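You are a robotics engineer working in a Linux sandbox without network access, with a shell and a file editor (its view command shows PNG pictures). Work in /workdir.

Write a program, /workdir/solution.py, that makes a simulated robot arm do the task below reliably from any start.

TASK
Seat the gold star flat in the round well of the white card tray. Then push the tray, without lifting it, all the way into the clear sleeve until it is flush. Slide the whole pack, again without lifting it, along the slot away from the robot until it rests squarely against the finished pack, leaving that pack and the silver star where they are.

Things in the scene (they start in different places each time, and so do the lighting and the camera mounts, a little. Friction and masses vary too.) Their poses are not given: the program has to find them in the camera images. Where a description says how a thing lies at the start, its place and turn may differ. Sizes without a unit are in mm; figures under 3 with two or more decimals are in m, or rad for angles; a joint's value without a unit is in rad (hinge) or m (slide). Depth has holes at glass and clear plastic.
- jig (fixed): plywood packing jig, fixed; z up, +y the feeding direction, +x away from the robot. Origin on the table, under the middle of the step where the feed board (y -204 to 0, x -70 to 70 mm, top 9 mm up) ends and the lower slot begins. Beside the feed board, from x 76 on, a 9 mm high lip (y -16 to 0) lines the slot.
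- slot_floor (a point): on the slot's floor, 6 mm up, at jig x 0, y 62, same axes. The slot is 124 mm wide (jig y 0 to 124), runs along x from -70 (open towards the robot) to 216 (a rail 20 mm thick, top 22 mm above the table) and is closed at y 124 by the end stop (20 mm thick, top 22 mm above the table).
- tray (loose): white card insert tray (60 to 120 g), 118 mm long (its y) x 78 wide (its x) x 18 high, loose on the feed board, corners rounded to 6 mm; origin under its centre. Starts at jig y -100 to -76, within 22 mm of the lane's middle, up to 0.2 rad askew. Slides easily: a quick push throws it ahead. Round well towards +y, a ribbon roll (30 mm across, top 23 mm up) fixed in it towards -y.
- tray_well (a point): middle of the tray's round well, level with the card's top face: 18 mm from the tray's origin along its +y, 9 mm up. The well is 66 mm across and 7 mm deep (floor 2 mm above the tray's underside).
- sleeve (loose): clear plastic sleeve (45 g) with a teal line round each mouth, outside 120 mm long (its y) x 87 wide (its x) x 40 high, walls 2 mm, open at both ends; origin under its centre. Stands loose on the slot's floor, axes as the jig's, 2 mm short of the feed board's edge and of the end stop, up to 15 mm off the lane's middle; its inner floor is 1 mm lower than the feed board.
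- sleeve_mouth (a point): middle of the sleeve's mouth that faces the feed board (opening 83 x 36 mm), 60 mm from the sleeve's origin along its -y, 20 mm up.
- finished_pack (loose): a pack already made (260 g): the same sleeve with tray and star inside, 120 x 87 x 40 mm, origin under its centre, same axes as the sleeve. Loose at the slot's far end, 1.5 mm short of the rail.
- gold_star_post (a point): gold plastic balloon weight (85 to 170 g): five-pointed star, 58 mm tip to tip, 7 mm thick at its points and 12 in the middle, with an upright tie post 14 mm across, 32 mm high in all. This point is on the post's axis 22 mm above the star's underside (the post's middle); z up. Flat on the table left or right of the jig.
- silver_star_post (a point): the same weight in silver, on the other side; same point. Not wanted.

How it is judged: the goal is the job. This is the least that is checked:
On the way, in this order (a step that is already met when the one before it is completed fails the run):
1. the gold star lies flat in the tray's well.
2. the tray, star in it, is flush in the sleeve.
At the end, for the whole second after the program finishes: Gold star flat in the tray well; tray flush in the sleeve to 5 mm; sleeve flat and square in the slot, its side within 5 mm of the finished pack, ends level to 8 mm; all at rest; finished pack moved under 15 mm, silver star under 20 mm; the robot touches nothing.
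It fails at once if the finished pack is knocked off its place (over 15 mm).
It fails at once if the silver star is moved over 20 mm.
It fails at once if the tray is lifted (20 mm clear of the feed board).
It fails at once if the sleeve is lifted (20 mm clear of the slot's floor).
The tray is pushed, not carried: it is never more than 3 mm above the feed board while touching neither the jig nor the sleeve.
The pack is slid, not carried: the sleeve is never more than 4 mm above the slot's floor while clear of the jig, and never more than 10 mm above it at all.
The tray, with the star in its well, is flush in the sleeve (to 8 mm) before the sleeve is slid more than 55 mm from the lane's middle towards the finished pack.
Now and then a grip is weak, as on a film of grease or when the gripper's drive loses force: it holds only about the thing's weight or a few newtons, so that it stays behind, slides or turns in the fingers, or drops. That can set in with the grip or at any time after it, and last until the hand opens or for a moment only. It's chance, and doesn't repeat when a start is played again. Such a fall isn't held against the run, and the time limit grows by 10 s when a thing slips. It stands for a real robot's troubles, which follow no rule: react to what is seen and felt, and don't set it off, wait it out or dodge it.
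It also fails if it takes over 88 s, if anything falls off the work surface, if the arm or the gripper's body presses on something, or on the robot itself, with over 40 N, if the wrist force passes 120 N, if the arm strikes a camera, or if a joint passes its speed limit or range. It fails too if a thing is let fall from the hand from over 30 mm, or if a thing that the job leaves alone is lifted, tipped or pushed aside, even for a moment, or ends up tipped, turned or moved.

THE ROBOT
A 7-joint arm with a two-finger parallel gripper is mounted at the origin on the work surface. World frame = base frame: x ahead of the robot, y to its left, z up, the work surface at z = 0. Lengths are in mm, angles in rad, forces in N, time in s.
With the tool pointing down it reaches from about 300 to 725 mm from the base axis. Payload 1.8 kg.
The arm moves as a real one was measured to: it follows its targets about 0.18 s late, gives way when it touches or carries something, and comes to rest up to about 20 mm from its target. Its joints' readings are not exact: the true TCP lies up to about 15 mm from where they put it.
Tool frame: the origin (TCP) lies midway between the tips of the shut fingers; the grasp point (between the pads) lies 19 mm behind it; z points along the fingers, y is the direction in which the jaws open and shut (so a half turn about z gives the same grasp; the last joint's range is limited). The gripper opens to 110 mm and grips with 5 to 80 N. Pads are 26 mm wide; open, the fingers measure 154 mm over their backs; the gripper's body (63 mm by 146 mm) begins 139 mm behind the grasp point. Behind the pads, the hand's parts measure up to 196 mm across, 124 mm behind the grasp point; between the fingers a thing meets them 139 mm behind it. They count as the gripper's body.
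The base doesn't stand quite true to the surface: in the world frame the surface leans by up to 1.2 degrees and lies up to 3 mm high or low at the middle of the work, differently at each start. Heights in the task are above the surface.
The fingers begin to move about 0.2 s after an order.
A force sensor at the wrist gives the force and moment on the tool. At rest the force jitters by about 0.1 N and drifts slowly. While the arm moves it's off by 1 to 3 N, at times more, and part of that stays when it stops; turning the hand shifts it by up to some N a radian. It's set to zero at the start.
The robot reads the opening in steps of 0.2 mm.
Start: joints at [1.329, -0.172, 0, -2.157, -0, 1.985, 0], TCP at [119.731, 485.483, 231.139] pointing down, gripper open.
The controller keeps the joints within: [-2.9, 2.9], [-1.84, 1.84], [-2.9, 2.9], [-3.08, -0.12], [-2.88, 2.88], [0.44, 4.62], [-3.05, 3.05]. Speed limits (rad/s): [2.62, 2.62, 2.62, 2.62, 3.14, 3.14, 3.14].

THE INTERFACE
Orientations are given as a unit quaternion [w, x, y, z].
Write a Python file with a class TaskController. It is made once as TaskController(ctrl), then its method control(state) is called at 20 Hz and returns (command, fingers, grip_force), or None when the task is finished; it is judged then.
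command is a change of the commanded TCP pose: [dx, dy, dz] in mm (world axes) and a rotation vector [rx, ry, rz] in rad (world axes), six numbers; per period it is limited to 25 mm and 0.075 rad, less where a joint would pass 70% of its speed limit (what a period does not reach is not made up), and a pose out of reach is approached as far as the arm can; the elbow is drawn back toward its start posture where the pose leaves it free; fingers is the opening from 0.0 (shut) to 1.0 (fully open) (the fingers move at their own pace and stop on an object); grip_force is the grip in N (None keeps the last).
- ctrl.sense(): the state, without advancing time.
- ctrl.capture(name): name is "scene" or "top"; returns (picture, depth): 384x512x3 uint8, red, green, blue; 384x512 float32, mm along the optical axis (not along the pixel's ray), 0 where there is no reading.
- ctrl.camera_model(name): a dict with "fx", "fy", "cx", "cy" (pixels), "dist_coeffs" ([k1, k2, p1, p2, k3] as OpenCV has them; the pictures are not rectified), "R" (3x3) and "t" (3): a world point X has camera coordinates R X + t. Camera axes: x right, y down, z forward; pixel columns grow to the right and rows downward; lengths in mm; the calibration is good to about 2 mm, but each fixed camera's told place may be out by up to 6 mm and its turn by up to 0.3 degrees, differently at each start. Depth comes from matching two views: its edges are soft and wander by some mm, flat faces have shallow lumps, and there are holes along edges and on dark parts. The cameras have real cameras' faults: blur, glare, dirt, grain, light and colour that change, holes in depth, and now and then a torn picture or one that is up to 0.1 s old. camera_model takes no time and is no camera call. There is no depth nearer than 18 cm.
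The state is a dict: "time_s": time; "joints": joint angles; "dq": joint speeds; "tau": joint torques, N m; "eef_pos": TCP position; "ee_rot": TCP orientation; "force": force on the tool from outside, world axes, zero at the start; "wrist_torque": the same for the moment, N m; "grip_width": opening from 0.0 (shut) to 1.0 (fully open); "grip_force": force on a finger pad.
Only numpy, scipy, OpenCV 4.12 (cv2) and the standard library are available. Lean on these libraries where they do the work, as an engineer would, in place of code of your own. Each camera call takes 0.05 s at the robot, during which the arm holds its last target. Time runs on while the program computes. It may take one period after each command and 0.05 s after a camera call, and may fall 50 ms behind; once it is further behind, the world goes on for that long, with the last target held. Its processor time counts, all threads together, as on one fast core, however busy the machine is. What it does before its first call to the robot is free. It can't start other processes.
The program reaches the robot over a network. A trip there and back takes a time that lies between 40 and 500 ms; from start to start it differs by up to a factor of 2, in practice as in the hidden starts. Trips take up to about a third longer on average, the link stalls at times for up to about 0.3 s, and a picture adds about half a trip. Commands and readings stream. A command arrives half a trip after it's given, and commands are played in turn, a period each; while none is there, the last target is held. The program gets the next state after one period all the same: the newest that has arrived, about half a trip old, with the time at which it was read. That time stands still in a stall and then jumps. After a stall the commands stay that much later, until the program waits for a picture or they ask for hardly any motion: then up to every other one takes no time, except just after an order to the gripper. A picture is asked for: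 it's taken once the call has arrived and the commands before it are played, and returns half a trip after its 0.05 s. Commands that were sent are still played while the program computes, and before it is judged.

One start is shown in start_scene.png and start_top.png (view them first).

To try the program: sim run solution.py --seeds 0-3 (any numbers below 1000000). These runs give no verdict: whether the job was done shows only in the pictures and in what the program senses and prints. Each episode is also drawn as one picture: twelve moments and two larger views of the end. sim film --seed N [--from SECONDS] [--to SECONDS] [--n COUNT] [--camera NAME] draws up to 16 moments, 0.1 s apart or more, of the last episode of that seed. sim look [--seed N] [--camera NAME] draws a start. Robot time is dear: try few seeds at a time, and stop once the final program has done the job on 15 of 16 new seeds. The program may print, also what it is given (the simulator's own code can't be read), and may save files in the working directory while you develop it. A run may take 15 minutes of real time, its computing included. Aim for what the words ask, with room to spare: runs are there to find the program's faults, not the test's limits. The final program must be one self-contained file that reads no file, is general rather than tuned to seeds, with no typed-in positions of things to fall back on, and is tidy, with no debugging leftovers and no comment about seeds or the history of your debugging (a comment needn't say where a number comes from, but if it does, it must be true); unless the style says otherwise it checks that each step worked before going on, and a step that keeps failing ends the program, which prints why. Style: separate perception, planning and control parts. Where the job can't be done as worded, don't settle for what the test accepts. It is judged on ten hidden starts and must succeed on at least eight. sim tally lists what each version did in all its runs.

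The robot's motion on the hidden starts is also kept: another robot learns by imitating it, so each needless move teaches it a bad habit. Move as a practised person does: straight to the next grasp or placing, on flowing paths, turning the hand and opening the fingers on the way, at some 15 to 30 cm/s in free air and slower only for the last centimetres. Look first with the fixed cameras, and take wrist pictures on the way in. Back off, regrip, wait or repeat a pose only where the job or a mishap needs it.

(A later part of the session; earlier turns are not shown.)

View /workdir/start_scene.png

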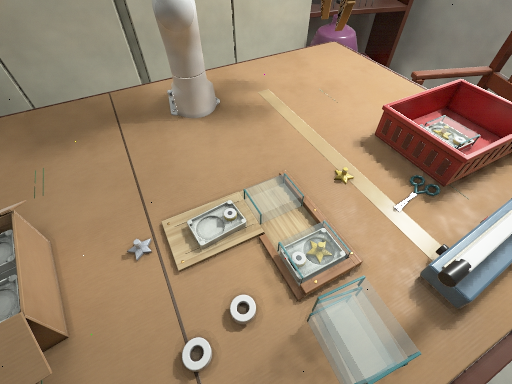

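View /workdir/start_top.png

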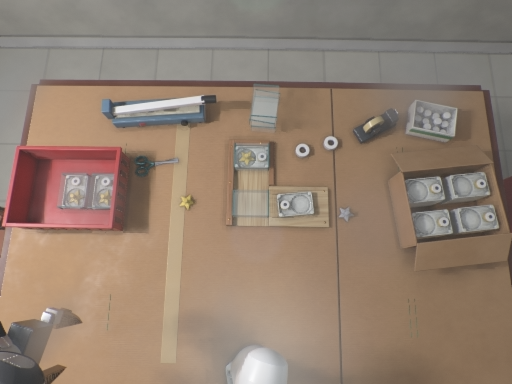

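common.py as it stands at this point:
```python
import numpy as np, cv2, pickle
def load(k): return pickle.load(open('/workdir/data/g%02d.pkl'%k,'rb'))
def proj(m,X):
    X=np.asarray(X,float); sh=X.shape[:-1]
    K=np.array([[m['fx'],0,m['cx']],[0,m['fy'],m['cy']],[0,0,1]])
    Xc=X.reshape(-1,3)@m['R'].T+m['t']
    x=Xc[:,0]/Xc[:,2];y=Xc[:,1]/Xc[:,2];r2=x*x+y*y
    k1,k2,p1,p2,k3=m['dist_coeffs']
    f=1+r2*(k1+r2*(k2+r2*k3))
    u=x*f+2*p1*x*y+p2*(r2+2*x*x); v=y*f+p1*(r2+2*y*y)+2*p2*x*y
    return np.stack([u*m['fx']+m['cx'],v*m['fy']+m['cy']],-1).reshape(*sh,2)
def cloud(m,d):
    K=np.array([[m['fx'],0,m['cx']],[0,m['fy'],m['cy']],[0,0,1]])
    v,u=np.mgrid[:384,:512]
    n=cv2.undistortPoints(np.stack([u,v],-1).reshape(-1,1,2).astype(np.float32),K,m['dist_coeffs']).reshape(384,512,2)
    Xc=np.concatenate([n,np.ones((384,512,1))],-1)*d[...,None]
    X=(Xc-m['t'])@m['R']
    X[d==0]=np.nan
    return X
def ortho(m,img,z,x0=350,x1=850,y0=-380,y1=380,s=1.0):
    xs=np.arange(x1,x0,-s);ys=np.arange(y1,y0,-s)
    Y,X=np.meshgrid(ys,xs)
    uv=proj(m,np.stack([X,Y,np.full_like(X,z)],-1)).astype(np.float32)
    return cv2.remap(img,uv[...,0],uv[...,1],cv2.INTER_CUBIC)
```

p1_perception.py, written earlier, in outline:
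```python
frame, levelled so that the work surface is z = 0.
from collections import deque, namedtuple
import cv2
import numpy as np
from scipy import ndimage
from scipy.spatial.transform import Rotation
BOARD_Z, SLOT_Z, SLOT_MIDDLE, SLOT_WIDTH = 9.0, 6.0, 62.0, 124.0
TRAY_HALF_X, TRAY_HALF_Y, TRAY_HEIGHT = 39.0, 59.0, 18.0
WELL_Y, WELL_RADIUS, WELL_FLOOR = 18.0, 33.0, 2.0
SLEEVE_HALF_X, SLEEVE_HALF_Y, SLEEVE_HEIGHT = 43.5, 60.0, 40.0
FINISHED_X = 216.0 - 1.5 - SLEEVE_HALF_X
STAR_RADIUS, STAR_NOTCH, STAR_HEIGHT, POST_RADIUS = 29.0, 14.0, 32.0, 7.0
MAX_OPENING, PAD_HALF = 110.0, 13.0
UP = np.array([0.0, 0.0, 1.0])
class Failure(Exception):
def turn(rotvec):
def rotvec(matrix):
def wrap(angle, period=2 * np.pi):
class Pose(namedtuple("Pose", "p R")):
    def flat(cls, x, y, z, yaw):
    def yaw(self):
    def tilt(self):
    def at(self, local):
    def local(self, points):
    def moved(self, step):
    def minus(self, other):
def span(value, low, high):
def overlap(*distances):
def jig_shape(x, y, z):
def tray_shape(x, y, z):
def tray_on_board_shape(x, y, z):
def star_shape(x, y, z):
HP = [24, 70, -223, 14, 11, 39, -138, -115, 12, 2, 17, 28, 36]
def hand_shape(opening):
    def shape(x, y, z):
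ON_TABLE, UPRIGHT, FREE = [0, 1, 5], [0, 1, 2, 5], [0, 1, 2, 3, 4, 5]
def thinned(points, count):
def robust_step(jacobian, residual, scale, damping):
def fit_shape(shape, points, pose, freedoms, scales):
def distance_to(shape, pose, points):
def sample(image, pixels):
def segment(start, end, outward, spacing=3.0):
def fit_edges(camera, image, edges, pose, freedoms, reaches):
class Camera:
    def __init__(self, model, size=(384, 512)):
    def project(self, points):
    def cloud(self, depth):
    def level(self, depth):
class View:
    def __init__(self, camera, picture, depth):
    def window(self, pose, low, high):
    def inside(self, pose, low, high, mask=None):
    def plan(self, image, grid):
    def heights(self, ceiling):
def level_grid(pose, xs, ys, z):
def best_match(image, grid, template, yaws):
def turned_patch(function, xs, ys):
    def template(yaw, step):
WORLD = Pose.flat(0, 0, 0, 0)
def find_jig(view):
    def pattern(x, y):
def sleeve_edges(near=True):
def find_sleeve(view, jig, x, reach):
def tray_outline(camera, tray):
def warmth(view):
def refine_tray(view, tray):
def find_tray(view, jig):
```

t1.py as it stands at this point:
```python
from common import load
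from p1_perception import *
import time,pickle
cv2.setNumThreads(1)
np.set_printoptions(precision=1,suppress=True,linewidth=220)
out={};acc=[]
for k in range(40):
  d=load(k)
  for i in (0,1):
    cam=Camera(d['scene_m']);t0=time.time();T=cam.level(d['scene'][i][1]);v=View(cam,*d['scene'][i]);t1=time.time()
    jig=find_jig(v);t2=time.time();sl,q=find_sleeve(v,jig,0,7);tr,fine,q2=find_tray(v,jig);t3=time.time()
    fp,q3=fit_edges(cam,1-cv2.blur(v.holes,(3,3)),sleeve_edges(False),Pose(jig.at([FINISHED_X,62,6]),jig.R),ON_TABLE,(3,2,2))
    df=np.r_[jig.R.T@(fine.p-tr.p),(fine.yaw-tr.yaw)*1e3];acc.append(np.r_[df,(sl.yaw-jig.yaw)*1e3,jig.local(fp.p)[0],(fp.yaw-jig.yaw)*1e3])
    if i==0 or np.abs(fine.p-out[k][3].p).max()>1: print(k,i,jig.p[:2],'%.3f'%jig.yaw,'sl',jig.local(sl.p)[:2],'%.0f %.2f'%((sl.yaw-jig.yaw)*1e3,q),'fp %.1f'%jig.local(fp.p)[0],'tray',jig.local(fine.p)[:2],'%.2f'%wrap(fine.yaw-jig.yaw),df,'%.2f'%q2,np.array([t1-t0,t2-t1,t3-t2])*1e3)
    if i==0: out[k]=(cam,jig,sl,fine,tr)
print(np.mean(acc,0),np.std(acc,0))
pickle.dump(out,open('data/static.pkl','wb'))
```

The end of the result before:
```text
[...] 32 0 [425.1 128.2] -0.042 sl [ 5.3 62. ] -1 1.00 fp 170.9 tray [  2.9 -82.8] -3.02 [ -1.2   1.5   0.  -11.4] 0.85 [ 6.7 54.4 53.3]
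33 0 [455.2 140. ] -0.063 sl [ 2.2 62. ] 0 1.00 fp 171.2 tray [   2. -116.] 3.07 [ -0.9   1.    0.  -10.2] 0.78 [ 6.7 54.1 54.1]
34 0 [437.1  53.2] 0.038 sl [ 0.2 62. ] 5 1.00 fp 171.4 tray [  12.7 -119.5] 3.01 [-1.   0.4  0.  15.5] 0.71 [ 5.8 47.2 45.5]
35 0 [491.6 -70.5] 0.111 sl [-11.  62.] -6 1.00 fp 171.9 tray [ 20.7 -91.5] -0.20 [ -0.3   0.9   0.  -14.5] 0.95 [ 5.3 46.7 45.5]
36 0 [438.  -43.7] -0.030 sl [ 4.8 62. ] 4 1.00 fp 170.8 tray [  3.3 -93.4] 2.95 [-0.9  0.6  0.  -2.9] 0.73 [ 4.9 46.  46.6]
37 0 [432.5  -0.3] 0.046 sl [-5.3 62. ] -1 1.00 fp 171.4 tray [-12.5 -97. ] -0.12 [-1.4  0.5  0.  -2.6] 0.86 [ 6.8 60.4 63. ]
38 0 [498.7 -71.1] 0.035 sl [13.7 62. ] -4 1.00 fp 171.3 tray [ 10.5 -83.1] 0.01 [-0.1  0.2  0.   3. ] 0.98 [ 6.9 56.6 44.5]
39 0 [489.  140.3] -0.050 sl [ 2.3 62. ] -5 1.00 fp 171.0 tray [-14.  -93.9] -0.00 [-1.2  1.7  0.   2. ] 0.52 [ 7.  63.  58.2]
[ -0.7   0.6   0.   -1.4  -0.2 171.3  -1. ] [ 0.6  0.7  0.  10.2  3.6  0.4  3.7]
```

```bash
cd /workdir; cat > t2.py <<'E'
from common import load
from p1_perception import *
import pickle
S=pickle.load(open('data/static.pkl','rb'))
ims=[];H=[];C=[]
for k in range(40):
    d=load(k);cam,jig,sl,tr,tr0=S[k];v=View(cam,*d['scene'][0])
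    g=level_grid(tr,np.arange(-50,50,.25),np.arange(-70,70,.25),18)
    C.append([v.plan(v.colour,level_grid(tr,np.arange(-50,50,.25),np.arange(-70,70,.25),z)) for z in (9,18,23)])
    if k in (0,3,8,20,29,39):
        c=cam.project(tr.p).astype(int);o=c-[38,30]
        for I in (v.colour[...,::-1],np.dstack([warmth(v)*600]*3)):
            im=cv2.resize(np.clip(I[o[1]:o[1]+52,o[0]:o[0]+76],0,255).astype(np.uint8),None,fx=6,fy=6,interpolation=cv2.INTER_NEAREST)
            for T,col in ((tr,(0,0,255)),(tr0,(255,0,0))):
                for p in cam.project(T.at(tray_outline(cam,T)[:,0])): cv2.circle(im,tuple(((p-o+.5)*6).astype(int)),1,col,-1)
            ims.append(im)
a=np.vstack([np.hstack(ims[i:i+4]) for i in (0,4,8)])
C=np.mean(C,0)[...,::-1].astype(np.uint8)
for c in C:
    for g in range(0,560,40): cv2.line(c,(g,195),(g,205),(0,0,255))
b=np.hstack(list(C));b=np.pad(b,((0,0),(0,a.shape[1]-b.shape[1]),(0,0)))
cv2.imwrite('o0.png',np.vstack([a,b]))
# stars
ims=[]
for k in range(40):
    d=load(k);cam,jig,sl,tr,tr0=S[k];v=View(cam,*d['scene'][0]);P=v.points;L=jig.local(P)
    m=v.valid&(P[...,2]>14)&(P[...,2]<40)&(span(P[...,0],300,680)<0)&(np.abs(P[...,1])<450)&(overlap(span(L[...,0],-70,236),span(L[...,1],-204,144))>8)
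    n,lab,st,cen=cv2.connectedComponentsWithStats(m.astype(np.uint8));o=[]
    for i in range(1,n):
        p=P[lab==i]
        if len(p)>5 and len(p)<150 and p[:,2].max()>22:
            u,w=cen[i].astype(int);c=np.median(v.colour[lab==i],0);t=np.median(v.colour[w-20:w+20,u-20:u+20].reshape(-1,3),0)
            f=lambda c:np.log([c[0]/c[1],c[1]/c[2]]).round(2)
            o.append('%s n%d z%.0f %s t%s'%(p.mean(0)[:2].round(),len(p),p[:,2].max(),f(c),f(t)))
            if c[1]/c[2]>1.35 and len(ims)<32: ims.append(cv2.resize(v.colour[w-14:w+22,u-18:u+18,::-1].astype(np.uint8),None,fx=6,fy=6,interpolation=cv2.INTER_NEAREST))
    print(k,' | '.join(o))
cv2.imwrite('o1.png',np.vstack([np.hstack(ims[i:i+8]) for i in range(0,32,8)]))
E
python3 t2.py
```

View /workdir/o0.png

View /workdir/o1.png

```text
0 [462. 354.] n32 z30 [0.17 0.43] t[0.21 0.3 ] | [ 452. -377.] n66 z34 [0.02 0.08] t[0.25 0.34]
1 [467. 369.] n30 z31 [0.02 0.06] t[0.24 0.31] | [ 577. -326.] n82 z34 [0.12 0.72] t[0.24 0.35]
2 [514. 368.] n38 z33 [0.08 0.13] t[0.25 0.4 ] | [ 544. -352.] n56 z32 [0.14 0.76] t[0.23 0.41]
3 [383. 420.] n26 z30 [0.21 0.55] t[0.22 0.27] | [ 423. -310.] n55 z32 [0.01 0.01] t[0.22 0.29]
4 [468. 392.] n29 z30 [0.08 0.07] t[0.19 0.26] | [ 417. -276.] n49 z32 [0.15 0.6 ] t[0.23 0.3 ]
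5 [376. 382.] n30 z30 [0.19 0.78] t[0.25 0.42] | [ 463. -359.] n68 z32 [0.06 0.08] t[0.24 0.4 ]
6 [401. 276.] n33 z32 [0.23 0.36] t[0.21 0.28] | [ 479. -350.] n60 z32 [0.11 0.07] t[0.26 0.34]
7 [426. 294.] n30 z31 [0.25 0.49] t[0.26 0.29] | [ 475. -339.] n64 z32 [0.09 0.01] t[0.28 0.32]
8 [481. 335.] n32 z32 [0.1 0.1] t[0.19 0.26] | [ 565. -257.] n73 z34 [0.11 0.58] t[0.24 0.31]
9 [460. 355.] n27 z31 [0.13 0.1 ] t[0.26 0.32] | [ 383. -357.] n59 z33 [0.21 0.73] t[0.31 0.39]
10 [402. 269.] n28 z30 [0.15 0.46] t[0.22 0.29] | [ 459. -353.] n61 z32 [0.03 0.04] t[0.22 0.29]
11 [365. 261.] n33 z31 [0.24 0.59] t[0.28 0.35] | [ 471. -391.] n74 z34 [0.1  0.04] t[0.33 0.38]
12 [381. 384.] n31 z31 [0.17 0.51] t[0.25 0.31] | [ 518. -339.] n69 z32 [0.02 0.  ] t[0.26 0.27]
13 [463. 315.] n24 z31 [0.07 0.03] t[0.23 0.27] | [ 555. -290.] n70 z33 [0.16 0.54] t[0.23 0.3 ]
14 [483. 379.] n29 z30 [0.09 0.2 ] t[0.24 0.41] | [ 545. -264.] n54 z32 [0.15 0.83] t[0.26 0.45]
15 [454. 302.] n23 z28 [0.15 0.69] t[0.22 0.34] | [ 493. -302.] n66 z34 [0.03 0.06] t[0.22 0.35]
16 [505. 324.] n32 z31 [0.08 0.02] t[0.25 0.27] | [ 620. -315.] n82 z32 [0.18 0.49] t[0.23 0.27]
17 [508. 337.] n36 z31 [0.2  0.63] t[0.22 0.37] | [ 465. -341.] n73 z33 [0.04 0.08] t[0.22 0.38]
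18 [414. 402.] n31 z30 [0.17 0.73] t[0.22 0.44] | [ 443. -333.] n53 z31 [0.01 0.09] t[0.24 0.4 ]
19 [545. 318.] n31 z29 [0.22 0.58] t[0.22 0.31] | [ 404. -336.] n63 z34 [0.02 0.02] t[0.22 0.32]
20 [486. 333.] n23 z29 [0.08 0.05] t[0.24 0.33] | [ 525. -401.] n81 z34 [0.2  0.72] t[0.27 0.41]
21 [456. 360.] n27 z31 [0.12 0.08] t[0.23 0.21] | [ 495. -389.] n90 z34 [0.18 0.46] t[0.24 0.23]
22 [475. 334.] n33 z32 [0.25 0.19] t[0.27 0.26] | [ 508. -295.] n58 z33 [0.22 0.53] t[0.29 0.34]
23 [456. 392.] n31 z31 [0.13 0.86] t[0.16 0.46] | [ 450. -347.] n57 z33 [-0.05  0.2 ] t[0.18 0.48]
24 [398. 297.] n27 z31 [0.19 0.19] t[0.27 0.28] | [ 395. -264.] n45 z34 [0.22 0.56] t[0.3  0.32]
25 [445. 381.] n33 z32 [ 0.08 -0.02] t[0.25 0.28] | [ 359. -256.] n45 z31 [0.2 0.6] t[0.25 0.3 ]
26 [501. 352.] n30 z32 [0.13 0.49] t[0.19 0.37] | [ 395. -380.] n58 z32 [-0.01 -0.02] t[0.23 0.28]
27 [445. 341.] n24 z30 [0.28 0.69] t[0.23 0.34] | [ 500. -337.] n59 z34 [0.04 0.08] t[0.31 0.37]
28 [480. 355.] n33 z31 [0.12 0.21] t[0.18 0.31] | [ 550. -299.] n76 z33 [0.13 0.72] t[0.21 0.39]
29 [472. 339.] n32 z31 [0.08 0.08] t[0.22 0.26] | [ 402. -280.] n40 z31 [0.17 0.54] t[0.22 0.27]
30 [516. 374.] n27 z31 [0.14 0.15] t[0.21 0.31] | [ 366. -254.] n52 z33 [0.13 0.66] t[0.22 0.33]
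31 [476. 259.] n34 z31 [0.19 0.51] t[0.21 0.33] | [ 511. -378.] n79 z34 [-0.01  0.05] t[0.23 0.34]
32 [532. 371.] n39 z32 [0.22 0.52] t[0.3  0.34] | [ 510. -336.] n56 z33 [0.05 0.  ] t[0.23 0.26]
33 [552. 339.] n41 z31 [0.01 0.11] t[0.15 0.24] | [ 463. -312.] n61 z32 [0.12 0.57] t[0.21 0.34]
34 [461. 329.] n32 z33 [0.37 0.49] t[0.31 0.32] | [ 427. -359.] n64 z32 [0.14 0.07] t[0.31 0.37]
35 [583. 449.] n12 z39 [0.48 0.17] t[0.7  0.17] | [617. 449.] n8 z39 [0.45 0.18] t[0.66 0.16] | [517. 263.] n37 z33 [0.18 0.4 ] t[0.22 0.3 ] | [664. 449.] n34 z39 [0.38 0.14] t[0.63 0.15] | [ 513. -358.] n75 z33 [0.02 0.02] t[0.23 0.31]
36 [478. 344.] n34 z31 [0.15 0.18] t[0.22 0.35] | [ 462. -355.] n63 z31 [0.19 0.7 ] t[0.26 0.4 ]
37 [494. 355.] n33 z30 [0.15 0.23] t[0.29 0.43] | [ 453. -269.] n56 z33 [0.25 0.75] t[0.31 0.53]
38 [503. 449.] n6 z38 [0.22 0.09] t[0.44 0.08] | [543. 449.] n14 z25 [0.48 0.08] t[0.39 0.09] | [573. 333.] n35 z30 [0.15 0.57] t[0.18 0.38] | [ 436. -363.] n69 z33 [0.  0.1] t[0.19 0.33]
39 [486. 354.] n36 z31 [0.06 0.22] t[0.14 0.39] | [ 440. -248.] n53 z33 [0.11 0.67] t[0.17 0.43]
```

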